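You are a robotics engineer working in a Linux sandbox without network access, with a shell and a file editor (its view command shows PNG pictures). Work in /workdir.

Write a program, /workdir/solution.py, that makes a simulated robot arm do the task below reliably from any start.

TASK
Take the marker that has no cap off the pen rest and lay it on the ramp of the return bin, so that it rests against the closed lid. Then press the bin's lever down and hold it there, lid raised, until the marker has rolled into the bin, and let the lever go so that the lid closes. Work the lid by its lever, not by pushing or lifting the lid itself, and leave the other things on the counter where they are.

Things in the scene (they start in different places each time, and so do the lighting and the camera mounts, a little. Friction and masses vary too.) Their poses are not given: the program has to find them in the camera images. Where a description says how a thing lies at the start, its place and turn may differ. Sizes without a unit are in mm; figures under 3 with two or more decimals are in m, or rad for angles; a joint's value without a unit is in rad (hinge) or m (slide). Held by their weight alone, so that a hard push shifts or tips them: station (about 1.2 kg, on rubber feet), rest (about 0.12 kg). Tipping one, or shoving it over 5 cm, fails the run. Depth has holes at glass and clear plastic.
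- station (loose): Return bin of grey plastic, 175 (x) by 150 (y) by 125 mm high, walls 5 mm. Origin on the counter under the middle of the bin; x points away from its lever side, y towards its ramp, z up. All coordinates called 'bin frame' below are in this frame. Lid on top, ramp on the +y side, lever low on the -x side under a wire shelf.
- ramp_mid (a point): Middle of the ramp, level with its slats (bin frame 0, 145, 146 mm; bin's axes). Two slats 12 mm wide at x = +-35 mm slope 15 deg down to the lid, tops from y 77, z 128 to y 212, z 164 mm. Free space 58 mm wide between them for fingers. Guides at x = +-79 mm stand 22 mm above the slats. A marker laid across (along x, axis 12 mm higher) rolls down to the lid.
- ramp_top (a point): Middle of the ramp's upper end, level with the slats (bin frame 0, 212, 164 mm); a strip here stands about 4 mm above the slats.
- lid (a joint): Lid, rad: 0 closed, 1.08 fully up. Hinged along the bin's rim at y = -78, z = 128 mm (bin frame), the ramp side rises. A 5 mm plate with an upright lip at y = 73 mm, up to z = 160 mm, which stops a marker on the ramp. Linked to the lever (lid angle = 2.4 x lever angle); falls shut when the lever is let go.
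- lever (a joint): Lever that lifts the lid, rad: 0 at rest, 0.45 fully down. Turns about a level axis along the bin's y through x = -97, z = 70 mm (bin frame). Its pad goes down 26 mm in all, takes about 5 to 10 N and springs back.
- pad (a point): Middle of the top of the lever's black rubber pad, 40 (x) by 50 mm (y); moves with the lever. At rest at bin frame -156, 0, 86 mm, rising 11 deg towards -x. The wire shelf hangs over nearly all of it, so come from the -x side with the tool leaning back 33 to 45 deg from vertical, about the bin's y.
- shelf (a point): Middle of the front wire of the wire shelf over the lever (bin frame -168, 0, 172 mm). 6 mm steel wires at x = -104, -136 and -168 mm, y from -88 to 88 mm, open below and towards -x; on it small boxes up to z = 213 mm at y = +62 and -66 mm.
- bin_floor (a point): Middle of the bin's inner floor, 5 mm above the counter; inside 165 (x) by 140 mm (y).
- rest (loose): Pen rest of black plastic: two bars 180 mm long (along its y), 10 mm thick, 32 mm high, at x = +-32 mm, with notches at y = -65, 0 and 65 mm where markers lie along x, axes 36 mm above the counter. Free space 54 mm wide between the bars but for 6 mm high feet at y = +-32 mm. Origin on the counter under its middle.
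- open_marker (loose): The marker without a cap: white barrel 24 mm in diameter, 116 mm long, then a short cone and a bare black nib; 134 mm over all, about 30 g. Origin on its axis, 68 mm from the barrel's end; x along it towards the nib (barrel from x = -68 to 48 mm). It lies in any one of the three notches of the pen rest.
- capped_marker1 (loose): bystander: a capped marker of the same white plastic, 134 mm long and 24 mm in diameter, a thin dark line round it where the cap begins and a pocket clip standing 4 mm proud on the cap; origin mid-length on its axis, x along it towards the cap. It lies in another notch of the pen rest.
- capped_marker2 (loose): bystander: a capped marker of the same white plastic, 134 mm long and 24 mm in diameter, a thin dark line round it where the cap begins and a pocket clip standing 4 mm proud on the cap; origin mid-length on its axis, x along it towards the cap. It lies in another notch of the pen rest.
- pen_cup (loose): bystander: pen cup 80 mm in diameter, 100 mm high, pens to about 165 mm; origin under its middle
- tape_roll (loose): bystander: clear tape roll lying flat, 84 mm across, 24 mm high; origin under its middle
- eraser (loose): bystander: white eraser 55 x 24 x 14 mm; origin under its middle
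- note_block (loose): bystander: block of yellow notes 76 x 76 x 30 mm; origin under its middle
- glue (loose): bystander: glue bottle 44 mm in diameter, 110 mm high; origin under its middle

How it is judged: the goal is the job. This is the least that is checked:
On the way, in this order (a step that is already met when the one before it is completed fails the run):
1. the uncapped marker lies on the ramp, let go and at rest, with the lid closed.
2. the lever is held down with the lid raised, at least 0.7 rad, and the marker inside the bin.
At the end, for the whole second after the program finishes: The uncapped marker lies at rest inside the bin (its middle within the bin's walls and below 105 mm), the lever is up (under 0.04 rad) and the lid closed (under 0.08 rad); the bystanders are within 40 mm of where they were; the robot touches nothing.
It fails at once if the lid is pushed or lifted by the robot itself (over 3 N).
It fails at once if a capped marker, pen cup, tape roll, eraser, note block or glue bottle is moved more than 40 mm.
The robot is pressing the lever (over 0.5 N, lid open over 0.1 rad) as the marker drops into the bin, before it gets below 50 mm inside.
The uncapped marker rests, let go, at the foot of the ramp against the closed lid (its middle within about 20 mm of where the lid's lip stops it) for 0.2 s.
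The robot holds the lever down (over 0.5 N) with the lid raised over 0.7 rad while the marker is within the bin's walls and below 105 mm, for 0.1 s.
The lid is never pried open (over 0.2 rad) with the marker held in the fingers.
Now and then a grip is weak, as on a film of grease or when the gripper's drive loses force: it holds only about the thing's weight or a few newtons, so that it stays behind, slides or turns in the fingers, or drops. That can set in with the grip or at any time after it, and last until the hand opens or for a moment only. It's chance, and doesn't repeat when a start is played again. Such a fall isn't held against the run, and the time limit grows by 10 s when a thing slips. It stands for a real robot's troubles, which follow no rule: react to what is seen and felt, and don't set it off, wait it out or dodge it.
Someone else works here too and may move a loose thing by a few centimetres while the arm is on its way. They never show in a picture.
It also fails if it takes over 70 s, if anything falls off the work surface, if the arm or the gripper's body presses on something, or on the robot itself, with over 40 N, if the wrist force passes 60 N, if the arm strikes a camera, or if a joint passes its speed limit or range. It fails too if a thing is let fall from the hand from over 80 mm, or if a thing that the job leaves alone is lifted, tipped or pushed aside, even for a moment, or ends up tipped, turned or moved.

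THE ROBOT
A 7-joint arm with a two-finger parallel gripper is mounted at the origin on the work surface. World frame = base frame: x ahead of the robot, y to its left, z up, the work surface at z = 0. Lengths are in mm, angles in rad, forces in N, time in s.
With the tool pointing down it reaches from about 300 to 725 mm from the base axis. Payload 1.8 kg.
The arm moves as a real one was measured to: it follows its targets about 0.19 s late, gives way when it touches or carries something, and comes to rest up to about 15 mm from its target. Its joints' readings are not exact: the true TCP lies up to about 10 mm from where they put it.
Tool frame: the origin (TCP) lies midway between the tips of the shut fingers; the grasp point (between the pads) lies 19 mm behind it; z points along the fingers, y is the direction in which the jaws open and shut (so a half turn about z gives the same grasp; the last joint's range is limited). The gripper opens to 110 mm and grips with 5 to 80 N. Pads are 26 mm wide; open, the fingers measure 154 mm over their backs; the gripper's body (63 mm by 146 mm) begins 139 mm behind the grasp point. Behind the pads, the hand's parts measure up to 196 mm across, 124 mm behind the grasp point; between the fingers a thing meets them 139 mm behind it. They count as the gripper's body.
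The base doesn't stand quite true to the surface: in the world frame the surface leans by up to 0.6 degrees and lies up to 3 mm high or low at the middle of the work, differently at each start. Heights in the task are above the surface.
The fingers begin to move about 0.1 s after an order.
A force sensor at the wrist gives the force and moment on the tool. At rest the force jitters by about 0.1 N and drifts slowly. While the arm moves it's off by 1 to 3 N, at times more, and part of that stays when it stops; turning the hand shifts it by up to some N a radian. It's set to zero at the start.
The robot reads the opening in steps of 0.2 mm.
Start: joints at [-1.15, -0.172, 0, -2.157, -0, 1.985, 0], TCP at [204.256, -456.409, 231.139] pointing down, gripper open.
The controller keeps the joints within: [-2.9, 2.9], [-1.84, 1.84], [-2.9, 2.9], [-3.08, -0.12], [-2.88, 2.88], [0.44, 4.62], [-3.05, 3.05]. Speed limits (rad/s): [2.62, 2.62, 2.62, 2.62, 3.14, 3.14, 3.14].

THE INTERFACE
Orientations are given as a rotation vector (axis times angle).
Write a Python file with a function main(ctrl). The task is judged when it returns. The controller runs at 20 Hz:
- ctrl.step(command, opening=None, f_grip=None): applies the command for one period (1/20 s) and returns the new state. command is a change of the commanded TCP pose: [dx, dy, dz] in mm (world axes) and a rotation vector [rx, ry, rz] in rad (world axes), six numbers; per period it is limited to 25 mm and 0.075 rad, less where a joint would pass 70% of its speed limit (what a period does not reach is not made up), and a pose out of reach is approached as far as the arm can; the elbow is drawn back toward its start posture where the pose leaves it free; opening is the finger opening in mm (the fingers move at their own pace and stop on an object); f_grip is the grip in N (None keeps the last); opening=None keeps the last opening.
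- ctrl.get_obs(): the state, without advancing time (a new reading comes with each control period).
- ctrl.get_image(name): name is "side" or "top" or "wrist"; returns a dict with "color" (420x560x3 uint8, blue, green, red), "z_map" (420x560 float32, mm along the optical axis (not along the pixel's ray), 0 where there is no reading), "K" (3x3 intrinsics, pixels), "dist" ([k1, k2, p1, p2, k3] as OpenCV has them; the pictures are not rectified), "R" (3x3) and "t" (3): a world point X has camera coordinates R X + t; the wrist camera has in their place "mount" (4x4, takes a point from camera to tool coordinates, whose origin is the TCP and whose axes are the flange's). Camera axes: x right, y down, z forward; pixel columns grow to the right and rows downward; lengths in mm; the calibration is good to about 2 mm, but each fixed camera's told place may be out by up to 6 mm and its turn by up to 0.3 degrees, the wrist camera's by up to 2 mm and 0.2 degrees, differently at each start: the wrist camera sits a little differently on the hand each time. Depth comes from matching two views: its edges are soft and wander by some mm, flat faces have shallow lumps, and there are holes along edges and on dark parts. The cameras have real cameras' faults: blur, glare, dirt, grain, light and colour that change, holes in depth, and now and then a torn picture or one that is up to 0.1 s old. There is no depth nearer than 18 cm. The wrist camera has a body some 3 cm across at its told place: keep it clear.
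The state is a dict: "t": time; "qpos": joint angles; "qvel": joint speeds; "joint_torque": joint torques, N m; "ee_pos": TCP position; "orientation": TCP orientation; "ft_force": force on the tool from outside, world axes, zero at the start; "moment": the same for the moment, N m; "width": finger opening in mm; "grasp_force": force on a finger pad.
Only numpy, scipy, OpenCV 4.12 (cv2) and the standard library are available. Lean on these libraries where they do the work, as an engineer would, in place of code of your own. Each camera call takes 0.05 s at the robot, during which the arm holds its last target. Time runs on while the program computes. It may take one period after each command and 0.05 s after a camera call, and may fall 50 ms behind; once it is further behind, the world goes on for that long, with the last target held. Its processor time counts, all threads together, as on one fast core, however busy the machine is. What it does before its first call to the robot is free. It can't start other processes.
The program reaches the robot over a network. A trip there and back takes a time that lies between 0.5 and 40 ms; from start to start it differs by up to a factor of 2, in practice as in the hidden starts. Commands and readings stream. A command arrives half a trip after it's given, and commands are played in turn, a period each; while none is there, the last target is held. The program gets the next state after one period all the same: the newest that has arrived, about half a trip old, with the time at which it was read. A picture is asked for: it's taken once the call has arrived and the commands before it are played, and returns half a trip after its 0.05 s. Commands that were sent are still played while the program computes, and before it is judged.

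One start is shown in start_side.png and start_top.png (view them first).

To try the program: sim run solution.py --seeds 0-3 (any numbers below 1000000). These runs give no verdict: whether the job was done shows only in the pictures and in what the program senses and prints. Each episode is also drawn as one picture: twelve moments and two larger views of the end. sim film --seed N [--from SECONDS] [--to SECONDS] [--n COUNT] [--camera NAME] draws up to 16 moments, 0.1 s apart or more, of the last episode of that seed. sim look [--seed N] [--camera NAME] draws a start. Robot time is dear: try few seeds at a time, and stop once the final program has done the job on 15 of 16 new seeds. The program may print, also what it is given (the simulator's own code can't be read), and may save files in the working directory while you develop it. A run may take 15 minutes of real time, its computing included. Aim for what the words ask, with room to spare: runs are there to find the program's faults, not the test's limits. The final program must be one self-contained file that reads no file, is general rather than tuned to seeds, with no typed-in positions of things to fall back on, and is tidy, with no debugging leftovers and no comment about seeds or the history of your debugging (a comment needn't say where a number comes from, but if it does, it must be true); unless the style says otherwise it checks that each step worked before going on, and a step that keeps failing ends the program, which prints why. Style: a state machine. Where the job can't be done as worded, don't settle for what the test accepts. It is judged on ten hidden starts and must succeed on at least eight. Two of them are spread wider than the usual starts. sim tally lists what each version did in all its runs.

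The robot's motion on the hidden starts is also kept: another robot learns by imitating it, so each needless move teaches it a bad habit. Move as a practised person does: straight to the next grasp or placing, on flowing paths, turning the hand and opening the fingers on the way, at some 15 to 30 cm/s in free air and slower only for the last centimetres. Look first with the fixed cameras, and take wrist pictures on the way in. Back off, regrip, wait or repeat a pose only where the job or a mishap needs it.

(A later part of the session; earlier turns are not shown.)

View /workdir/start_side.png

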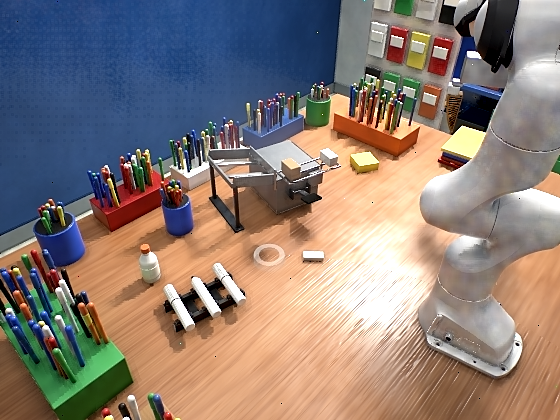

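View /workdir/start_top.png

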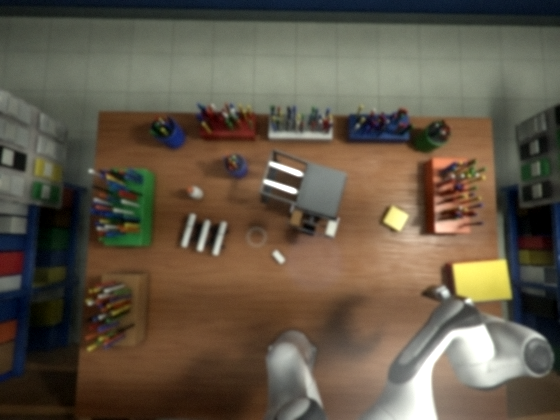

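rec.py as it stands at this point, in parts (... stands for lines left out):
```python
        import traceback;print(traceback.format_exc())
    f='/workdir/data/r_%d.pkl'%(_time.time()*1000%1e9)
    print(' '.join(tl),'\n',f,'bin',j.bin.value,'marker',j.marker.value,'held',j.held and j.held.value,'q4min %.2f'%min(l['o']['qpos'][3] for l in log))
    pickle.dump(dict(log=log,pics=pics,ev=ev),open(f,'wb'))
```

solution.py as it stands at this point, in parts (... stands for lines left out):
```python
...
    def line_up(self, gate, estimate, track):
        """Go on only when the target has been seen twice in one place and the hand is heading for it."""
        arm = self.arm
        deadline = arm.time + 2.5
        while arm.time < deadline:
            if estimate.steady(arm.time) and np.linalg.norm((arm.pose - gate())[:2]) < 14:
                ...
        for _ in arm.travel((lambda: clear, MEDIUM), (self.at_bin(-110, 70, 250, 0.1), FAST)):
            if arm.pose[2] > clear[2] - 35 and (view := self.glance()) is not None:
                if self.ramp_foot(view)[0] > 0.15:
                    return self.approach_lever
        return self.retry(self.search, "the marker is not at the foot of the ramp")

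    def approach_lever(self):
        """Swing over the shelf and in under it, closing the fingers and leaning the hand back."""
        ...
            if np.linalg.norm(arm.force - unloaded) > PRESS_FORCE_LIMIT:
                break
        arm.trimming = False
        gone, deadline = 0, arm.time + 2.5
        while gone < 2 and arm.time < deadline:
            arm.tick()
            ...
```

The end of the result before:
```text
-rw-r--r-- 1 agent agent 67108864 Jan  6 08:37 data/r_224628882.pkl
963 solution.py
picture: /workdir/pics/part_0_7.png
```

View /workdir/pics/part_0_7.png

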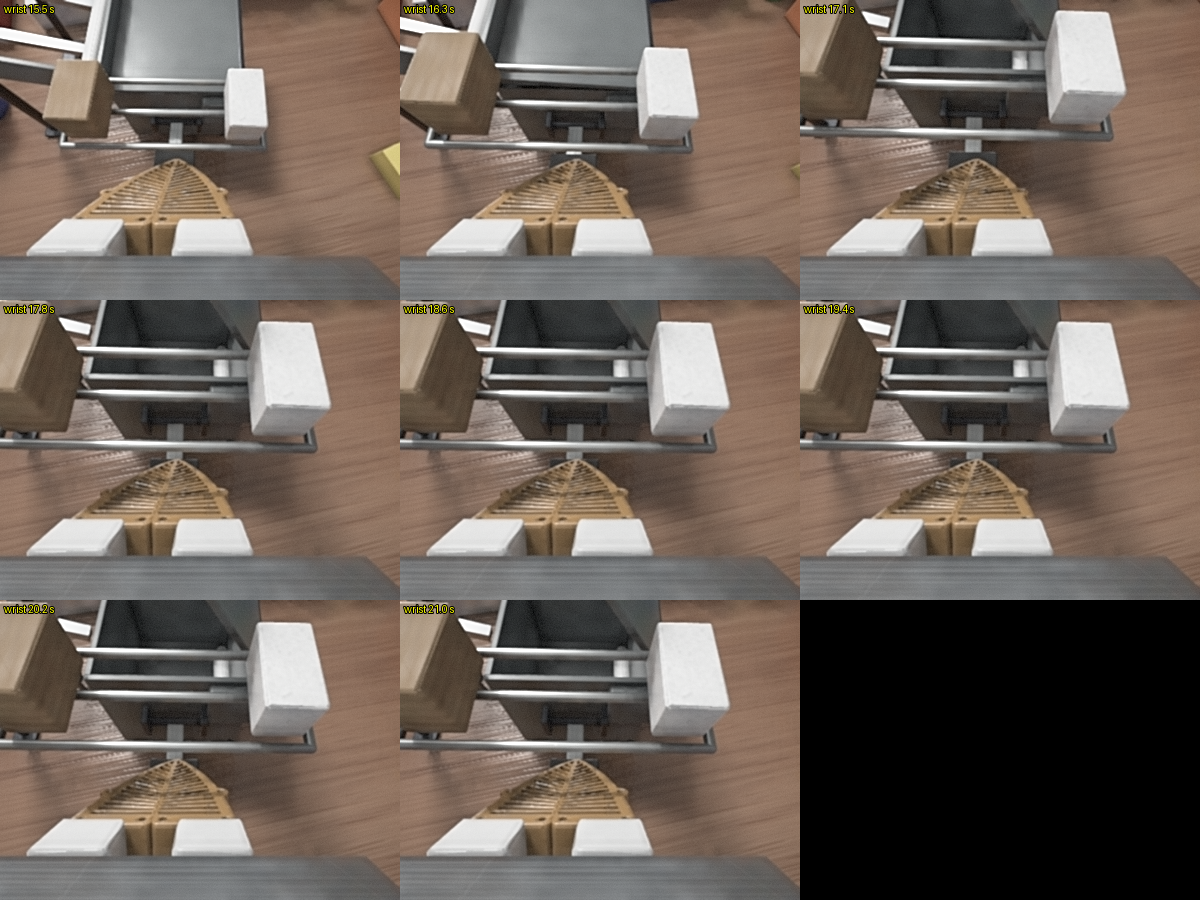

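```bash
cd /workdir; rm data/r_*; python3 - <<'E'
s=open('rec.py').read()
s=s.replace("""    pickle.dump(dict(log=log,pics=pics,ev=ev),open(f,'wb'))""","""    pickle.dump(dict(log=log,ev=ev,n=len(pics)),open(f,'wb'))
    for i in range(0,len(pics),25): pickle.dump(pics[i:i+25],open(f+'.%d'%(i//25),'wb'))""")
open('rec.py','w').write(s)
E
cat > hook.py <<'E'
def HOOK(j):
    def press_again():
        for n in('side','top'): j.ctrl.get_image(n)
        return j.let_go
    j.press_again=press_again
E
sed -i 's/arm.time + 2.5$/&/; s/gone, deadline = 0, arm.time + 2.5/gone, deadline = 0, arm.time + 0.6/' p2.py
cat > ld.py <<'E'
import pickle,glob,numpy as np,sys,cv2
np.set_printoptions(precision=2,suppress=True,linewidth=200)
def load(f,pics=True):
    if not f.endswith('pkl'): f=glob.glob('/workdir/data/r_*%s.pkl'%f)[0]
    d=pickle.load(open(f,'rb'))
    if pics: d['pics']=[p for i in range((d['n']+24)//25) for p in pickle.load(open(f+'.%d'%i,'rb'))]
    return d
def sheet(pics,name='v.png',cols=4,depth=True,sc=.8):
    l=[]
    for tag,im,a,b,_ in pics:
        c=im['color'].copy();cv2.putText(c,tag+' %.2f'%b['t'],(5,410),0,.7,(0,255,0),2);l.append(c)
        if depth:
            z=im['z_map'];lo,hi=np.percentile(z[z>0],[1,90]);c=cv2.applyColorMap(np.clip((z-lo)/(hi-lo)*255,0,255).astype('uint8'),cv2.COLORMAP_TURBO);c[z==0]=0;l.append(c)
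    while len(l)%cols:l.append(l[0]*0)
    cv2.imwrite(name,cv2.resize(np.vstack([np.hstack(l[i:i+cols]) for i in range(0,len(l),cols)]),None,fx=sc,fy=sc,interpolation=cv2.INTER_AREA))
E
cat > tr.py <<'E'
from ld import *
from solution import to_bin
d=load(sys.argv[1],False);t0,t1=map(float,sys.argv[2:4]);rows=[];L=d['log'];k=int(sys.argv[4]) if len(sys.argv)>4 else 1
for p,l in list(zip(L,L[1:]))[::k]:
    o=l['o'];P=o['ee_pos']-[0,0,l['floor']]
    rows.append((o['t'],'%s bin%s v%3.0f trim%s F%s w%.1f g%.1f q4 %.2f'%(l['st'],to_bin(l['bin'],P).round(1) if l['st'] not in('reach','grasp','search') else P.round(1),np.linalg.norm(o['ee_pos']-p['o']['ee_pos'])/max(o['t']-p['o']['t'],1e-3),l['trim'][:3].round(1),o['ft_force'].round(1),o['width'],o['grasp_force'],o['qpos'][3])))
rows+=[(e[0],'      >> %s %s at %s'%e[1:]) for e in d['ev']]
for t,s in sorted(rows):
    if t0<=t<=t1: print('%.2f'%t,s)
E
cat p1.py p2.py > solution.py; cat solution.py rec.py hook.py > dev.py; sim run dev.py --seeds 6; f=$(ls -t data/r_*pkl|head -1); python3 tr.py $f 0 99 2; python3 -c "
from ld import *
P=load('$f')['pics'];sheet([p for p in P if p[0]=='carry'][-2:]+[p for p in P if p[0]=='withdraw'][-1:]+[p for p in P if p[0]=='approach_lever'][-2:-1]+P[-4:])"
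```

View /workdir/v.png

```text
seed 6: ran (22.47 s, 0.37 s of it while the program computed)
  peaks (forces smoothed over 0.04 s; joint_speed as a share of its limit): {'wrist_N': 10.09, 'joint_speed': 0.44}
  printed:
    done: the marker is in the bin and the lid is closed
    survey@0.0 reach@0.0 grasp@6.3 carry@6.7 lay@10.1 withdraw@11.8 approach_lever@12.7 press@16.1 press_again@19.0 let_go@19.0 
     /workdir/data/r_224745820.pkl bin [ 570.02 -251.52    0.83   -0.18] marker [415.12 306.73  35.77  -0.09   0.  ] held [  0.62   1.09 -16.85   0.01] q4min -3.04
seed 6 drawn, picture: /workdir/pics/film_15_6.png
1 run
0.45 reach bin[ 204.4 -456.7  231.5] v  0 trim[0. 0. 0.] F[-0.1 -0.1  0.2] w110.4 g0.0 q4 -2.16
0.55 reach bin[ 204.4 -456.6  231.5] v  1 trim[0.  0.1 0. ] F[-0.1 -0.2 -0.2] w87.7 g0.0 q4 -2.16
0.65 reach bin[ 205.2 -456.   231.2] v 16 trim[0.  0.1 0. ] F[-0.5 -0.5  0.5] w57.8 g0.0 q4 -2.16
0.75 reach bin[ 208.  -452.4  229.7] v 61 trim[-0.2  0.2  0.1] F[-1.6 -1.5  1.4] w52.6 g0.0 q4 -2.16
0.85 reach bin[ 213.  -442.8  227.9] v126 trim[-0.7  0.5  0.6] F[-0.8 -1.2  0.2] w52.1 g0.0 q4 -2.18
0.95 reach bin[ 219.9 -427.2  227.1] v185 trim[-1.8  0.8  1.5] F[-0.8  0.3 -1.2] w52.1 g0.0 q4 -2.21
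1.05 reach bin[ 227.  -406.5  228.1] v228 trim[-3.3  1.2  2.5] F[ 0.1 -0.6 -0.5] w52.1 g0.0 q4 -2.26
1.15 reach bin[ 232.8 -383.   230.5] v247 trim[-5.1  1.7  3.3] F[ 2.2 -0.1  0.8] w52.1 g0.0 q4 -2.30
1.25 reach bin[ 237.7 -358.4  233.5] v254 trim[-6.7  2.1  3.7] F[ 1.4 -0.9  0.6] w52.1 g0.0 q4 -2.35
1.35 reach bin[ 241.9 -333.6  236.1] v252 trim[-8.   2.5  3.6] F[0.5 0.2 0.1] w52.1 g0.0 q4 -2.39
1.45 reach bin[ 246.  -309.1  237.8] v249 trim[-8.9  2.7  3.1] F[0.5 0.7 0.3] w52.1 g0.0 q4 -2.43
1.55 reach bin[ 250.4 -284.7  238.6] v248 trim[-9.3  2.9  2.4] F[ 0.3 -0.7  2. ] w52.1 g0.0 q4 -2.47
1.65 reach bin[ 255.4 -260.4  238.7] v248 trim[-9.4  2.9  1.7] F[-2.3 -0.   0.5] w52.1 g0.0 q4 -2.51
1.75 reach bin[ 261.  -236.2  238.4] v248 trim[-9.2  2.9  1.2] F[-1.9  0.1 -0.9] w52.1 g0.0 q4 -2.54
1.85 reach bin[ 266.8 -212.2  238.1] v247 trim[-8.9  2.8  0.7] F[-1.8 -0.   0.8] w52.1 g0.0 q4 -2.57
1.95 reach bin[ 272.9 -188.5  238. ] v244 trim[-8.6  2.7  0.5] F[-1.8  0.1 -1.3] w52.1 g0.0 q4 -2.59
2.05 reach bin[ 279.  -165.1  238.1] v242 trim[-8.2  2.6  0.3] F[-2.6  0.6 -0.5] w52.1 g0.0 q4 -2.61
2.15 reach bin[ 285.2 -141.8  238.3] v241 trim[-7.9  2.5  0.2] F[-1.6  0.5 -0.2] w52.1 g0.0 q4 -2.62
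2.25 reach bin[ 291.6 -118.5  238.7] v242 trim[-7.5  2.4  0.2] F[-2.3 -0.6 -0.1] w52.1 g0.0 q4 -2.63
2.35 reach bin[298.1 -95.1 239.2] v243 trim[-7.2  2.4  0.2] F[-2.3  0.7  0.3] w52.1 g0.0 q4 -2.64
2.45 reach bin[304.5 -71.8 239.6] v242 trim[-7.   2.3  0.2] F[-2.8 -0.   0.3] w52.1 g0.0 q4 -2.64
2.55 reach bin[309.9 -48.4 239. ] v239 trim[-6.8  2.2  0.2] F[-2.1 -0.7  1.3] w52.1 g0.0 q4 -2.64
2.65 reach bin[313.1 -25.1 237.5] v234 trim[-6.4  2.1  0.5] F[-2.4 -0.8  1.2] w52.1 g0.0 q4 -2.64
2.75 reach bin[315.5  -2.6 236.9] v225 trim[-5.4  1.8  1.2] F[-2.8 -0.7 -1.1] w52.1 g0.0 q4 -2.63
2.85 reach bin[318.5  19.4 238.3] v222 trim[-3.7  1.3  2. ] F[-3.3 -0.2 -0.4] w52.1 g0.0 q4 -2.62
2.95 reach bin[323.7  41.  240.7] v224 trim[-1.6  0.8  2.5] F[-4.  -0.4 -1.2] w52.1 g0.0 q4 -2.60
3.01       >> marker [418.4  304.81  35.68  -0.08  -0.01] at [327.66  53.42 233.74  -0.22   0.02]
3.11 reach bin[334.5  73.4 235.6] v199 trim[0.4 0.3 2.5] F[-2.5  1.1  0.5] w52.1 g0.0 q4 -2.57
3.21 reach bin[340.5  89.3 236.3] v169 trim[ 2.  -0.1  2.2] F[-2.3 -0.3  1.5] w52.1 g0.0 q4 -2.54
3.27       >> marker [419.96 306.88  35.87  -0.09  -0.  ] at [345.56 100.58 236.84  -0.13   0.02]
3.38 reach bin[353.  118.8 237.6] v189 trim[ 3.1 -0.3  1.9] F[-3.3  0.5  0.4] w52.1 g0.0 q4 -2.49
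3.48 reach bin[359.5 134.9 237.8] v177 trim[ 3.7 -0.4  1.5] F[-3.6 -0.7  0.7] w52.1 g0.0 q4 -2.46
3.54       >> marker [420.72 306.79  35.79  -0.1   -0.  ] at [364.88 147.01 237.69  -0.09   0.02]
3.64 reach bin[372.1 166.4 235.5] v198 trim[ 4.  -0.4  1.5] F[-3.7  0.5  0.3] w52.1 g0.0 q4 -2.41
3.74 reach bin[377.7 182.9 231. ] v182 trim[ 4.3 -0.5  1.6] F[-2.7 -1.1  0.1] w52.1 g0.0 q4 -2.39
3.81       >> marker [419.57 306.53  35.58  -0.1    0.  ] at [382.28 193.81 226.24  -0.08   0.01]
3.91 reach bin[387.5 209.9 215.4] v196 trim[ 4.8 -0.5  1.9] F[-3.2  1.1 -0.5] w52.1 g0.0 q4 -2.37
4.01 reach bin[391.5 223.  203.9] v179 trim[ 5.3 -0.4  2.3] F[-3.1 -0.6  0.1] w52.1 g0.0 q4 -2.36
4.07       >> marker [418.23 305.68  35.9   -0.09  -0.  ] at [394.79 230.83 198.22  -0.09   0.01]
4.17 reach bin[399.3 245.8 184.6] v206 trim[ 5.7 -0.1  2.7] F[-2.9  0.7 -0.9] w52.1 g0.0 q4 -2.34
4.27 reach bin[402.9 259.1 172.3] v182 trim[6.  0.3 3.3] F[-2.7 -0.1  1.4] w52.1 g0.0 q4 -2.32
4.33       >> marker [417.47 306.33  35.99  -0.1   -0.  ] at [405.79 266.79 165.16  -0.09   0.01]
4.42 reach bin[409.4 279.9 152.4] v182 trim[6.3 0.8 3.8] F[-3.5  1.5  0. ] w52.1 g0.0 q4 -2.30
4.53 reach bin[411.9 289.6 140.7] v149 trim[6.7 1.4 4.3] F[-3.4 -0.7  0.8] w52.1 g0.0 q4 -2.29
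4.58       >> marker [415.57 306.45  35.78  -0.08   0.  ] at [413.48 294.15 133.36  -0.09   0.  ]
4.68 reach bin[414.7 299.9 120.8] v133 trim[7.  2.  4.7] F[-3.8 -0.1  0. ] w52.1 g0.0 q4 -2.28
4.78 reach bin[415.3 302.8 110.2] v105 trim[7.5 2.7 4.9] F[-2.8 -0.4  0.6] w52.1 g0.0 q4 -2.28
4.85       >> marker [415.36 306.54  35.98  -0.09  -0.  ] at [416.53 304.15 103.7   -0.1   -0.01]
4.95 reach bin[417.8 305.9  94.6] v 90 trim[7.6 3.2 4.9] F[-3.  -0.  -0.2] w52.1 g0.0 q4 -2.28
5.05 reach bin[418.4 307.1  87.1] v 72 trim[7.3 3.2 4.8] F[-3.  -0.4  0.4] w52.1 g0.0 q4 -2.28
5.12       >> marker [414.99 306.5   35.88  -0.08  -0.01] at [418.93 307.81  82.35  -0.09  -0.01]
5.22 reach bin[418.6 308.7  75.8] v 64 trim[6.7 3.  4.5] F[-3.5 -0.1 -0.5] w52.1 g0.0 q4 -2.28
5.32 reach bin[418.1 309.2  70.6] v 50 trim[6.1 2.5 4.3] F[-2.6 -0.3  0.2] w52.1 g0.0 q4 -2.29
5.38       >> marker [415.2  306.63  35.75  -0.09  -0.  ] at [417.91 309.25  66.85  -0.09  -0.02]
5.48 reach bin[417.3 309.   61.7] v 51 trim[5.5 2.  3.8] F[-2.4 -0.8  0.3] w52.1 g0.0 q4 -2.30
5.58 reach bin[416.8 308.7  57.2] v 45 trim[4.9 1.5 3.5] F[-2.3 -0.8  0.8] w52.1 g0.0 q4 -2.30
5.65       >> marker [415.04 306.84  35.75  -0.09   0.  ] at [416.64 308.39  53.35  -0.09  -0.02]
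5.75 reach bin[416.  307.8  47.9] v 54 trim[4.5 1.1 3. ] F[-3.7 -0.   0.3] w52.1 g0.0 q4 -2.31
5.85 reach bin[415.4 307.5  43.1] v 48 trim[4.2 0.9 2.7] F[-3.1 -0.7  0.3] w52.1 g0.0 q4 -2.32
5.95 reach bin[415.2 307.2  37.9] v 54 trim[3.9 0.7 2.2] F[-2.7  0.3  0.3] w52.1 g0.0 q4 -2.32
6.05 reach bin[414.6 306.9  32.2] v 57 trim[3.7 0.7 1.8] F[-3.  -0.3  0.6] w52.1 g0.0 q4 -2.33
6.15 reach bin[413.9 306.8  27.1] v 49 trim[3.5 0.6 1.5] F[-3.1 -0.   0.1] w52.1 g0.0 q4 -2.33
6.25 reach bin[413.3 306.9  23.4] v 32 trim[3.4 0.6 1.1] F[-3.  -0.   0.5] w52.1 g0.0 q4 -2.33
6.35 reach bin[413.2 306.8  21.6] v 15 trim[3.4 0.6 0.7] F[-2.9 -0.1 -0. ] w52.1 g0.0 q4 -2.33
6.45 grasp bin[413.6 306.7  21. ] v  5 trim[3.4 0.6 0.2] F[-3.3 -0.5  0.1] w52.1 g0.0 q4 -2.33
6.55 grasp bin[414.  306.6  20.8] v  5 trim[ 3.3  0.7 -0.2] F[-3.4 -0.7  0.1] w29.1 g0.0 q4 -2.33
6.65 grasp bin[414.2 306.6  20.6] v  2 trim[ 3.1  0.7 -0.6] F[-4.2 -1.2  5.3] w21.2 g25.0 q4 -2.33
6.75 carry bin[-232.   518.8   20.1] v  0 trim[ 2.9  0.8 -1. ] F[-4.1 -0.5  5.6] w21.2 g25.0 q4 -2.33
6.85 carry bin[-231.9  518.9   20.2] v  1 trim[ 2.7  0.8 -1.3] F[-4.1 -0.4  5. ] w21.2 g25.0 q4 -2.33
6.95 carry bin[-231.9  518.9   20.3] v  2 trim[ 2.4  0.9 -1.7] F[-3.7  0.   2.5] w21.2 g25.0 q4 -2.33
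7.05 carry bin[-231.5  518.8   20.7] v  8 trim[ 2.2  0.9 -1.8] F[-3.4  0.2 -0.7] w21.2 g25.0 q4 -2.33
7.15 carry bin[-229.6  518.9   23.3] v 43 trim[ 1.8  1.  -1.6] F[-3.  -0.6 -1.2] w21.2 g25.0 q4 -2.33
7.25 carry bin[-227.4  518.2   30.7] v 91 trim[ 1.   1.1 -1.3] F[-3.1 -0.3 -2.2] w21.2 g25.0 q4 -2.33
7.35 carry bin[-225.8  517.7   43.5] v140 trim[-0.1  1.5 -1.1] F[-3.4 -0.1 -0.4] w21.2 g25.0 q4 -2.32
7.45 carry bin[-223.9  516.5   59.4] v166 trim[-1.5  2.  -0.9] F[-3.4  0.6 -0.1] w21.2 g25.0 q4 -2.30
7.55 carry bin[-220.9  511.9   75.9] v178 trim[-3.2  2.7 -0.6] F[-3.7  0.4 -0.9] w21.2 g25.0 q4 -2.30
7.65 carry bin[-215.4  501.6   91.7] v205 trim[-4.9  3.7  0.2] F[-3.1  1.  -1. ] w21.2 g25.0 q4 -2.29
7.75 carry bin[-207.5  486.1  107. ] v240 trim[-6.4  4.5  1.4] F[-2.8  0.1 -0.5] w21.2 g25.0 q4 -2.29
7.85 carry bin[-198.   467.3  122.6] v269 trim[-7.6  5.1  2.7] F[-3.1  0.2  0.2] w21.2 g25.0 q4 -2.29
7.95 carry bin[-187.7  446.9  139. ] v285 trim[-8.5  5.7  4. ] F[-2.9 -0.8 -0.5] w21.2 g25.0 q4 -2.28
8.05 carry bin[-177.4  426.5  155.8] v282 trim[-9.1  6.3  5.1] F[-2.5 -0.7 -1.2] w21.2 g25.0 q4 -2.27
8.15 carry bin[-167.8  407.1  172.7] v272 trim[-9.3  6.8  5.9] F[-3.3 -0.2  0.5] w21.2 g25.0 q4 -2.25
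8.25 carry bin[-158.5  388.9  188.6] v255 trim[-9.3  7.3  6.5] F[-2.   0.2 -2. ] w21.2 g25.0 q4 -2.23
8.35 carry bin[-149.1  371.4  201.9] v234 trim[-8.9  7.6  6.7] F[-3.  -0.9  1.1] w21.2 g25.0 q4 -2.21
8.45 carry bin[-138.9  353.6  211.1] v223 trim[-8.4  7.8  6.6] F[-3.4  0.7  0.6] w21.2 g25.0 q4 -2.20
8.55 carry bin[-128.3  334.   216. ] v231 trim[-7.9  7.9  6.3] F[-3.2  0.3  0.9] w21.2 g25.0 q4 -2.18
8.65 carry bin[-117.4  312.2  218.2] v249 trim[-7.1  8.1  5.7] F[-2.7 -0.   1. ] w21.2 g25.0 q4 -2.17
8.75 carry bin[-105.6  289.1  218.7] v262 trim[-6.1  8.5  4.9] F[-3.5 -0.1  0.7] w21.2 g25.0 q4 -2.16
8.86       >> bin [ 564.33 -257.16    1.05   -0.19] at [514.47  33.42 218.5   -0.15   0.02]
8.86       >> held [  7.29   1.52 -16.97   0.01] at [514.47  33.42 218.5   -0.15   0.02]
8.91 carry bin[-97.9 264.3 217. ] v267 trim[-4.9  8.9  4.1] F[-3.1 -1.4 -0.1] w21.7 g9.1 q4 -2.13
9.01 carry bin[-85.6 245.7 215.6] v206 trim[-3.5  9.5  3.6] F[-2.2  0.   0.7] w21.7 g9.0 q4 -2.10
9.12       >> bin [ 564.84 -256.11    0.96   -0.2 ] at [536.56 -18.94 215.61  -0.16   0.02]
9.12       >> held [  5.65   1.66 -16.84   0.01] at [536.56 -18.94 215.61  -0.16   0.02]
9.17 carry bin[-67.5 218.8 214.4] v207 trim[-2.2  9.9  3.3] F[-3.  -0.5  0.5] w21.7 g9.0 q4 -2.05
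9.27 carry bin[-56.3 201.8 214. ] v195 trim[-1.2 10.3  3.2] F[-2.7 -0.8 -1.4] w21.7 g9.0 q4 -2.02
9.38       >> bin [ 565.57 -256.14    0.76   -0.2 ] at [556.16 -68.36 214.84  -0.17   0.02]
9.38       >> held [  0.6    1.29 -16.85   0.01] at [556.16 -68.36 214.84  -0.17   0.02]
9.43 carry bin[-39.8 173.  214. ] v216 trim[-0.3 10.6  3.2] F[-1.8 -0.6 -0.6] w21.7 g9.0 q4 -1.97
9.53 carry bin[-30.4 156.2 213.3] v177 trim[ 0.6 10.8  3.3] F[-2.8 -0.7 -0.7] w21.7 g9.0 q4 -1.94
9.64       >> bin [ 567.35 -255.6     0.99   -0.2 ] at [ 571.57 -112.75  211.29   -0.19    0.02]
9.64       >> held [  1.47   1.07 -16.8    0.01] at [ 571.57 -112.75  211.29   -0.19    0.02]
9.69 carry bin[-20.1 136.7 208.1] v129 trim[ 1.5 11.1  3.4] F[-2.7 -1.4 -0.4] w21.7 g9.0 q4 -1.90
9.79 carry bin[-16.4 130.9 202.5] v 79 trim[ 2.2 11.1  3.8] F[-2.4 -0.9  0.5] w21.7 g9.0 q4 -1.89
9.86       >> bin [ 567.13 -252.92    0.88   -0.2 ] at [ 576.72 -126.11  199.92   -0.2     0.  ]
9.86       >> held [  0.59   1.15 -16.88   0.01] at [ 576.72 -126.11  199.92   -0.2     0.  ]
9.96 carry bin[-14.7 126.8 192.6] v 62 trim[ 3.3 10.4  4.5] F[-3.4 -0.3 -0.9] w21.7 g9.0 q4 -1.87
10.07       >> bin [ 567.5  -252.16    0.92   -0.2 ] at [ 579.12 -126.62  187.99   -0.21   -0.01]
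10.07       >> held [  0.59   1.01 -17.     0.  ] at [ 579.12 -126.62  187.99   -0.21   -0.01]
10.12 lay bin[-12.3 126.5 185.3] v 45 trim[4.8 9.  5. ] F[-2.5  0.   0.1] w21.7 g9.0 q4 -1.87
10.22 lay bin[-10.5 126.7 183.2] v 24 trim[6.2 7.3 5.2] F[-2.9 -0.5 -0.1] w21.7 g9.0 q4 -1.86
10.33       >> bin [ 567.82 -252.17    0.96   -0.2 ] at [ 583.88 -127.42  183.33   -0.21   -0.01]
10.33       >> held [  0.6    1.14 -16.8    0.01] at [ 583.88 -127.42  183.33   -0.21   -0.01]
10.38 lay bin[ -7.8 125.5 182.2] v 21 trim[7.5 5.8 5.1] F[-3.3 -0.4 -0.6] w21.7 g9.0 q4 -1.85
10.48 lay bin[ -6.2 124.7 181.5] v 18 trim[8.4 4.6 4.8] F[-2.7  0.4  0.1] w21.7 g9.0 q4 -1.85
10.59       >> bin [ 567.94 -251.96    0.99   -0.2 ] at [ 587.57 -130.07  179.73   -0.21   -0.01]
10.59       >> held [  0.56   1.23 -16.97   0.01] at [ 587.57 -130.07  179.73   -0.21   -0.01]
10.64 lay bin[ -4.  123.3 177.1] v 33 trim[9.1 3.7 4.3] F[-3.3 -1.1  0.2] w21.7 g9.0 q4 -1.85
10.74 lay bin[ -2.7 122.7 173.1] v 43 trim[9.5 3.2 4. ] F[-3.  -0.3 -0.7] w21.7 g9.0 q4 -1.85
10.85       >> bin [ 568.06 -251.98    1.11   -0.2 ] at [ 591.22 -132.02  169.12   -0.21   -0.01]
10.85       >> held [  0.64   1.02 -16.81   0.01] at [ 591.22 -132.02  169.12   -0.21   -0.01]
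10.90 lay bin[  0.1 122.2 165.4] v 54 trim[9.6 2.9 3.7] F[-2.7 -0.9  0.3] w21.7 g9.0 q4 -1.85
11.00 lay bin[  1.5 122.1 160.3] v 51 trim[9.2 2.9 3.5] F[-2.6 -0.3  0.4] w21.7 g9.0 q4 -1.85
11.10 lay bin[  3.1 122.1 155.5] v 51 trim[8.6 2.9 3.3] F[-2.9 -0.2  0.1] w21.7 g9.0 q4 -1.85
11.20 lay bin[  4.2 122.3 150.3] v 55 trim[7.7 3.1 3. ] F[-1.5 -0.4 -0.2] w21.7 g9.0 q4 -1.85
11.30 lay bin[  4.4 122.6 144.9] v 53 trim[6.6 3.2 2.8] F[-3.  -0.6 -0.4] w21.7 g9.0 q4 -1.86
11.40 lay bin[  3.8 122.9 140.6] v 40 trim[5.6 3.4 2.5] F[-2.9 -0.1 -0.5] w21.7 g9.0 q4 -1.86
11.50 lay bin[  2.9 123.2 138.1] v 22 trim[4.8 3.6 2.3] F[-2.8 -0.2 -0.6] w21.7 g9.0 q4 -1.87
11.60 lay bin[  2.5 123.3 137. ] v  9 trim[4.1 3.7 2. ] F[-2.9 -0.2 -0.4] w21.7 g9.0 q4 -1.87
11.70 lay bin[  2.5 123.5 136.4] v  6 trim[3.4 3.7 1.7] F[-2.4 -0.2 -0. ] w21.7 g9.0 q4 -1.87
11.80 lay bin[  2.6 123.5 136. ] v  4 trim[2.8 3.8 1.6] F[-2.2 -0.2  0.5] w28.7 g0.0 q4 -1.87
11.90 withdraw bin[  2.6 123.6 135.7] v  4 trim[2.2 3.8 1.6] F[-3.   0.2  0.3] w40.3 g0.0 q4 -1.87
12.00 withdraw bin[  2.6 123.7 135.3] v  4 trim[1.5 3.8 1.6] F[-3.  -0.4  0.1] w41.7 g0.0 q4 -1.87
12.10 withdraw bin[  2.5 123.7 135.1] v  1 trim[0.9 3.9 1.7] F[-3.  -0.2 -0.1] w42.0 g0.1 q4 -1.88
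12.20 withdraw bin[  2.8 123.8 136. ] v 13 trim[0.2 3.9 1.8] F[-2.8 -0.3 -0.3] w42.0 g0.0 q4 -1.88
12.30 withdraw bin[  3.9 124.  139.5] v 46 trim[-0.5  3.8  2.1] F[-2.3 -0.4 -0.3] w42.0 g0.0 q4 -1.88
12.40 withdraw bin[  4.1 124.5 147.3] v 91 trim[-1.4  3.8  2.3] F[-3.   0.1 -0.4] w42.0 g0.0 q4 -1.87
12.50 withdraw bin[  3.3 124.9 160.2] v141 trim[-2.2  3.7  2.5] F[-2.2 -0.  -0.7] w42.0 g0.0 q4 -1.85
12.60 withdraw bin[  2.8 125.3 176.3] v164 trim[-2.8  3.4  2.6] F[-2.  -1.4 -0. ] w42.0 g0.0 q4 -1.83
12.67       >> ramp_foot [0.42 0.  ] at [ 594.82 -129.9   187.87   -0.21   -0.  ]
12.77 approach_lever bin[  0.1 123.7 199.8] v121 trim[-3.1  3.1  2.6] F[-2.8 -0.7  0.7] w42.0 g0.0 q4 -1.82
12.87 approach_lever bin[ -2.6 121.2 209. ] v 95 trim[-3.4  2.9  2.5] F[-3.3  0.7  0.5] w19.0 g0.0 q4 -1.82
12.97 approach_lever bin[ -9.1 116.3 215.8] v122 trim[-4.   2.8  2.1] F[-1.  -0.1  0.1] w2.2 g0.0 q4 -1.84
13.07 approach_lever bin[-24.5 108.1 221.8] v202 trim[-4.5  3.   1.5] F[-0.1 -0.9 -0.7] w0.5 g0.0 q4 -1.89
13.17 approach_lever bin[-43.8  96.9 228.7] v243 trim[-4.9  3.4  1.1] F[-0.4  0.9 -0.5] w0.5 g0.0 q4 -1.97
13.27 approach_lever bin[-65.9  83.7 236.2] v274 trim[-5.2  4.1  0.6] F[-2.6 -0.7 -1.1] w0.5 g0.0 q4 -2.05
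13.37 approach_lever bin[-89.5  70.6 242.9] v278 trim[-5.7  5.1 -0.2] F[-2.8 -1.2  0.4] w0.5 g0.0 q4 -2.15
13.47 approach_lever bin[-113.2   58.4  246.9] v265 trim[-6.2  6.1 -1.1] F[-3.3 -0.7  0.7] w0.5 g0.0 q4 -2.24
13.53       >> bin [ 559.98 -255.92    1.09   -0.2 ] at [ 451.91 -176.86  248.57   -0.22    0.12]
13.63 approach_lever bin[-143.4   47.2  244.4] v230 trim[-6.6  6.9 -1.7] F[-2.9  0.4 -0.2] w0.5 g0.0 q4 -2.39
13.73 approach_lever bin[-160.5   41.2  239.2] v182 trim[-6.6  7.1 -2.1] F[-1.6  0.1  0.1] w0.5 g0.0 q4 -2.47
13.80       >> bin [ 561.93 -256.26    1.16   -0.19] at [ 398.89 -187.23  235.12   -0.22    0.19]
13.90 approach_lever bin[-189.6   27.6  225.4] v205 trim[-6.5  6.6 -2. ] F[-3.8 -0.9 -0.3] w0.5 g0.0 q4 -2.60
14.00 approach_lever bin[-203.2   20.9  218.9] v155 trim[-6.4  5.8 -1.4] F[-3.4  0.5 -1.3] w0.5 g0.0 q4 -2.66
14.07       >> bin [ 563.97 -256.4     0.99   -0.18] at [ 357.73 -199.7   217.69   -0.22    0.25]
14.17 approach_lever bin[-221.    11.9  210.8] v112 trim[-6.3  4.8 -0.5] F[-3.2 -0.5  0.4] w0.5 g0.0 q4 -2.75
14.27 approach_lever bin[-225.     9.4  206.2] v 54 trim[-6.1  3.5  0.1] F[-3.  -0.7  0.1] w0.5 g0.0 q4 -2.78
14.32       >> bin [ 567.73 -255.43    0.97   -0.18] at [ 343.71 -206.33  204.25   -0.21    0.31]
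14.43 approach_lever bin[-227.2    7.4  196. ] v 81 trim[-5.8  2.2  0.5] F[-3.8 -0.1 -0.3] w0.5 g0.0 q4 -2.84
14.53 approach_lever bin[-224.5    6.9  188.6] v 79 trim[-5.3  1.   0.8] F[-2.3  0.2  0.5] w0.5 g0.0 q4 -2.87
14.58       >> bin [ 568.21 -254.41    1.04   -0.18] at [ 350.28 -210.13  185.03   -0.21    0.38]
14.68 approach_lever bin[-219.3    3.2  175.8] v 89 trim[-4.8 -0.   1.1] F[-1.8 -0.8 -0.5] w0.5 g0.0 q4 -2.92
14.80       >> bin [ 568.58 -254.03    1.02   -0.18] at [ 355.26 -215.76  168.66   -0.2     0.42]
14.85 approach_lever bin[-214.6   -0.4  164.6] v 75 trim[-4.  -0.6  1.5] F[-2.8 -0.5 -0.8] w0.5 g0.0 q4 -2.96
14.95 approach_lever bin[-212.2   -0.9  159. ] v 56 trim[-2.9 -0.7  1.8] F[-2.7 -0.8 -1.2] w0.5 g0.0 q4 -2.97
15.02       >> bin [ 568.89 -252.71    0.96   -0.18] at [ 361.41 -218.38  157.57   -0.19    0.45]
15.12 approach_lever bin[-207.3   -1.8  153.9] v 35 trim[-1.7 -0.8  2.1] F[-1.8 -0.2 -0.6] w0.5 g0.0 q4 -2.98
15.22 approach_lever bin[-205.4   -1.7  152.3] v 23 trim[-0.6 -0.9  2.1] F[-1.6 -0.3 -0.5] w0.5 g0.0 q4 -2.98
15.28       >> bin [ 568.8  -252.31    1.04   -0.18] at [ 367.57 -219.25  152.2    -0.18    0.46]
15.38 approach_lever bin[-201.8   -2.4  150.5] v 21 trim[ 0.5 -1.   1.8] F[-2.1  0.5 -0.5] w0.5 g0.0 q4 -2.98
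15.48 approach_lever bin[-199.2   -2.8  149.8] v 32 trim[ 1.2 -1.   1.5] F[-3.  -0.3 -0.7] w0.5 g0.0 q4 -2.98
15.55       >> bin [ 569.24 -252.54    0.96   -0.18] at [ 374.88 -221.46  149.62   -0.18    0.47]
15.65 approach_lever bin[-192.9   -3.3  145.3] v 50 trim[ 1.5 -0.7  1. ] F[-2.3  0.1 -0.4] w0.5 g0.0 q4 -2.99
15.75 approach_lever bin[-189.3   -2.7  141.4] v 57 trim[ 1.5 -0.4  0.6] F[-2.  -0.7 -0.4] w0.5 g0.0 q4 -2.99
15.81       >> bin [ 571.3  -251.75    1.13   -0.18] at [ 385.24 -222.01  140.08   -0.17    0.51]
15.91 approach_lever bin[-183.2   -1.4  133.7] v 71 trim[ 1.3 -0.2  0.1] F[-1.7 -0.3 -1.4] w0.5 g0.0 q4 -3.01
16.01 approach_lever bin[-179.5   -0.3  128.6] v 63 trim[ 1.  -0.3 -0.3] F[-2.1 -0.6 -0.2] w0.5 g0.0 q4 -3.02
16.07       >> bin [ 569.78 -251.13    0.67   -0.18] at [ 396.69 -220.82  127.54   -0.17    0.55]
16.17 press bin[-171.6    0.8  121.6] v 68 trim[ 0.6 -0.7 -0.7] F[-2.6 -0.6 -1. ] w0.5 g0.0 q4 -3.03
16.27 press bin[-168.1    1.5  116.8] v 59 trim[ 0.3 -1.2 -1. ] F[-1.4 -0.7 -1.1] w0.5 g0.0 q4 -3.03
16.37 press bin[-163.6    1.8  112.6] v 63 trim[ 0.  -1.8 -1.3] F[-1.8 -0.6 -0.7] w0.5 g0.0 q4 -3.04
16.47 press bin[-159.7    2.5  107.5] v 65 trim[-0.3 -2.4 -1.6] F[-1.2 -0.3 -1. ] w0.5 g0.0 q4 -3.04
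16.57 press bin[-157.4    3.6  101.3] v 67 trim[-0.6 -3.1 -1.7] F[-0.8 -0.5 -1.1] w0.5 g0.0 q4 -3.04
16.67 press bin[-156.3    4.7   95. ] v 64 trim[-0.6 -4.  -1.7] F[-1.1 -0.6 -0.6] w0.5 g0.0 q4 -3.04
16.77 press bin[-155.     4.6   90.6] v 39 trim[-0.3 -5.1 -1.4] F[-5.   0.3  4.2] w0.5 g2.6 q4 -3.04
16.87 press bin[-152.8    4.3   88.9] v 26 trim[ 0.  -6.1 -1.2] F[-5.7  1.4  6.4] w0.5 g2.9 q4 -3.03
16.97 press bin[-151.2    4.    87. ] v 25 trim[ 0.1 -6.9 -1.3] F[-6.1  1.3  6.6] w0.5 g3.0 q4 -3.03
17.07 press bin[-150.6    3.8   83.9] v 35 trim[-0.1 -7.7 -1.6] F[-7.4  1.6  7.5] w0.5 g3.4 q4 -3.03
17.17 press bin[-151.2    3.9   79.4] v 49 trim[-0.3 -8.4 -1.9] F[-7.8  2.3  6.9] w0.5 g3.6 q4 -3.03
17.27 press bin[-152.1    3.9   74.6] v 47 trim[-0.3 -9.2 -2.2] F[-6.8  2.2  5.8] w0.5 g3.3 q4 -3.03
17.37 press bin[-152.5    3.9   70.8] v 35 trim[ -0.2 -10.   -2.4] F[-6.1  1.9  5. ] w0.5 g3.0 q4 -3.03
17.47 press bin[-152.5    3.8   68.1] v 24 trim[ -0.1 -10.9  -2.5] F[-5.   1.8  3.9] w0.5 g2.7 q4 -3.02
17.57 press bin[-152.5    3.7   66.4] v 15 trim[  0.1 -11.7  -2.4] F[-4.5  2.4  3.5] w0.5 g2.5 q4 -3.02
17.67 press bin[-152.4    3.5   65.4] v  8 trim[  0.3 -12.4  -2.1] F[-5.   2.7  3. ] w0.5 g2.4 q4 -3.02
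17.77 press bin[-152.4    3.4   64.9] v  4 trim[  0.4 -13.2  -1.6] F[-4.7  3.1  3.6] w0.5 g2.3 q4 -3.02
17.87 press bin[-152.3    3.2   64.8] v  2 trim[  0.6 -13.9  -1.1] F[-4.7  2.9  2.9] w0.5 g2.3 q4 -3.02
17.97 press bin[-152.2    3.1   64.9] v  1 trim[  0.7 -14.5  -0.6] F[-4.8  3.2  3.3] w0.5 g2.3 q4 -3.02
18.07 press bin[-152.     2.8   65.1] v  6 trim[  0.8 -15.2  -0.1] F[-5.   3.1  3.4] w0.5 g2.2 q4 -3.02
18.17 press bin[-151.4    2.3   65.6] v  9 trim[  0.9 -15.7   0.4] F[-5.1  2.8  3.4] w0.5 g2.3 q4 -3.02
18.27 press bin[-150.9    1.8   66.1] v  9 trim[  0.9 -16.2   0.8] F[-5.1  2.8  3.3] w0.5 g2.3 q4 -3.01
18.37 press bin[-150.4    1.3   66.6] v  7 trim[  0.8 -16.5   1. ] F[-5.6  3.3  3.8] w0.5 g2.4 q4 -3.01
18.43       >> lid_top [0.   0.17] at [ 422.39 -223.87   67.56   -0.18    0.62]
18.43       >> ramp_foot [0.   0.17] at [ 422.39 -223.87   67.56   -0.18    0.62]
18.52 press bin[-150.     1.    66.9] v  3 trim[  0.8 -16.5   1. ] F[-5.1  3.7  3.7] w0.5 g2.4 q4 -3.01
18.62 press bin[-150.     1.    66.9] v  0 trim[  0.8 -16.5   1. ] F[-5.3  3.4  3.8] w0.5 g2.5 q4 -3.01
18.69       >> lid_top [0.   0.17] at [ 422.57 -224.11   67.77   -0.18    0.62]
18.69       >> ramp_foot [0.   0.15] at [ 422.57 -224.11   67.77   -0.18    0.62]
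18.79 press bin[-150.     1.    66.9] v  0 trim[  0.8 -16.5   1. ] F[-5.3  3.3  3.7] w0.5 g2.5 q4 -3.01
18.89 press bin[-150.     1.    66.9] v  0 trim[  0.8 -16.5   1. ] F[-5.6  3.4  3.6] w0.5 g2.5 q4 -3.01
18.96       >> lid_top [0.   0.17] at [ 422.58 -224.12   67.81   -0.18    0.62]
18.96       >> ramp_foot [0.   0.17] at [ 422.58 -224.12   67.81   -0.18    0.62]
19.18 let_go bin[-150.    1.   67.] v  0 trim[  0.7 -16.6   1.1] F[-5.4  3.4  3.9] w0.5 g2.5 q4 -3.01
19.27 let_go bin[-150.    1.   67.] v  0 trim[  0.4 -16.7   1.2] F[-5.3  3.2  3.5] w0.5 g2.5 q4 -3.01
19.38 let_go bin[-149.7    0.6   67.7] v 14 trim[  0.2 -16.9   1.3] F[-4.4  2.7  2.4] w0.5 g2.0 q4 -3.01
19.48 let_go bin[-148.5   -1.4   71. ] v 48 trim[ -0.2 -16.9   1.2] F[-3.3  2.   1.9] w0.5 g1.5 q4 -3.01
19.57 let_go bin[-147.5   -3.8   75.6] v 54 trim[ -0.7 -16.4   0.9] F[-2.4  2.3  3. ] w0.5 g1.7 q4 -3.01
19.68 let_go bin[-146.8   -6.1   80.8] v 58 trim[ -1.4 -15.4   0.5] F[-1.   2.4  2.6] w0.5 g1.6 q4 -3.01
19.77 let_go bin[-146.6   -7.8   86.6] v 63 trim[ -2.1 -13.9   0.3] F[0.6 1.3 1.1] w0.5 g1.4 q4 -3.01
19.88 let_go bin[-148.3   -9.4   92.6] v 63 trim[ -3.  -12.1   0. ] F[ 0.1 -0.2 -0.8] w0.5 g0.1 q4 -3.00
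19.98 let_go bin[-155.6  -11.4   95.3] v 87 trim[ -3.5 -10.   -0.2] F[-2.1 -0.4 -1.1] w0.5 g0.0 q4 -3.00
20.07 let_go bin[-164.4  -11.9   99. ] v 98 trim[-2.8 -7.7  0.1] F[-1.8 -0.3 -0.9] w0.5 g0.0 q4 -3.00
20.18 let_go bin[-172.5  -10.2  105.5] v108 trim[-1.4 -5.6  1. ] F[-1.5 -0.3  0. ] w0.5 g0.0 q4 -3.00
20.27 let_go bin[-178.8   -7.3  115. ] v121 trim[ 0.2 -4.   2.2] F[-2.7 -0.8 -1.3] w0.5 g0.0 q4 -2.99
20.38 let_go bin[-183.5   -4.5  126.2] v125 trim[ 1.4 -2.9  3.2] F[-2.2  0.4 -0.9] w0.5 g0.0 q4 -2.98
20.48 let_go bin[-186.9   -2.2  136.9] v109 trim[ 2.  -2.2  3.7] F[-1.5  0.3  0.1] w0.5 g0.0 q4 -2.97
20.57 let_go bin[-189.1   -0.5  144.7] v 75 trim[ 1.7 -1.8  3.8] F[-1.3 -0.6  1. ] w0.5 g0.0 q4 -2.97
20.68 let_go bin[-190.5    0.7  148.8] v 36 trim[ 0.9 -1.6  3.6] F[-2.4  0.1 -0.6] w0.5 g0.0 q4 -2.97
20.77 let_go bin[-191.4    0.9  150.1] v 11 trim[-0.4 -1.5  3.5] F[-1.8 -0.3 -0.3] w0.5 g0.0 q4 -2.97
20.88 let_go bin[-192.3    0.5  150. ] v 11 trim[-1.6 -1.5  3.4] F[-2.1 -0.6 -0.6] w0.5 g0.0 q4 -2.97
20.98 let_go bin[-193.2   -0.2  149.5] v 13 trim[-2.7 -1.4  3.4] F[-2.2  0.  -0.8] w0.5 g0.0 q4 -2.97
21.03       >> lid_top [0.47 0.  ] at [ 379.17 -217.92  150.1    -0.17    0.47]
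```

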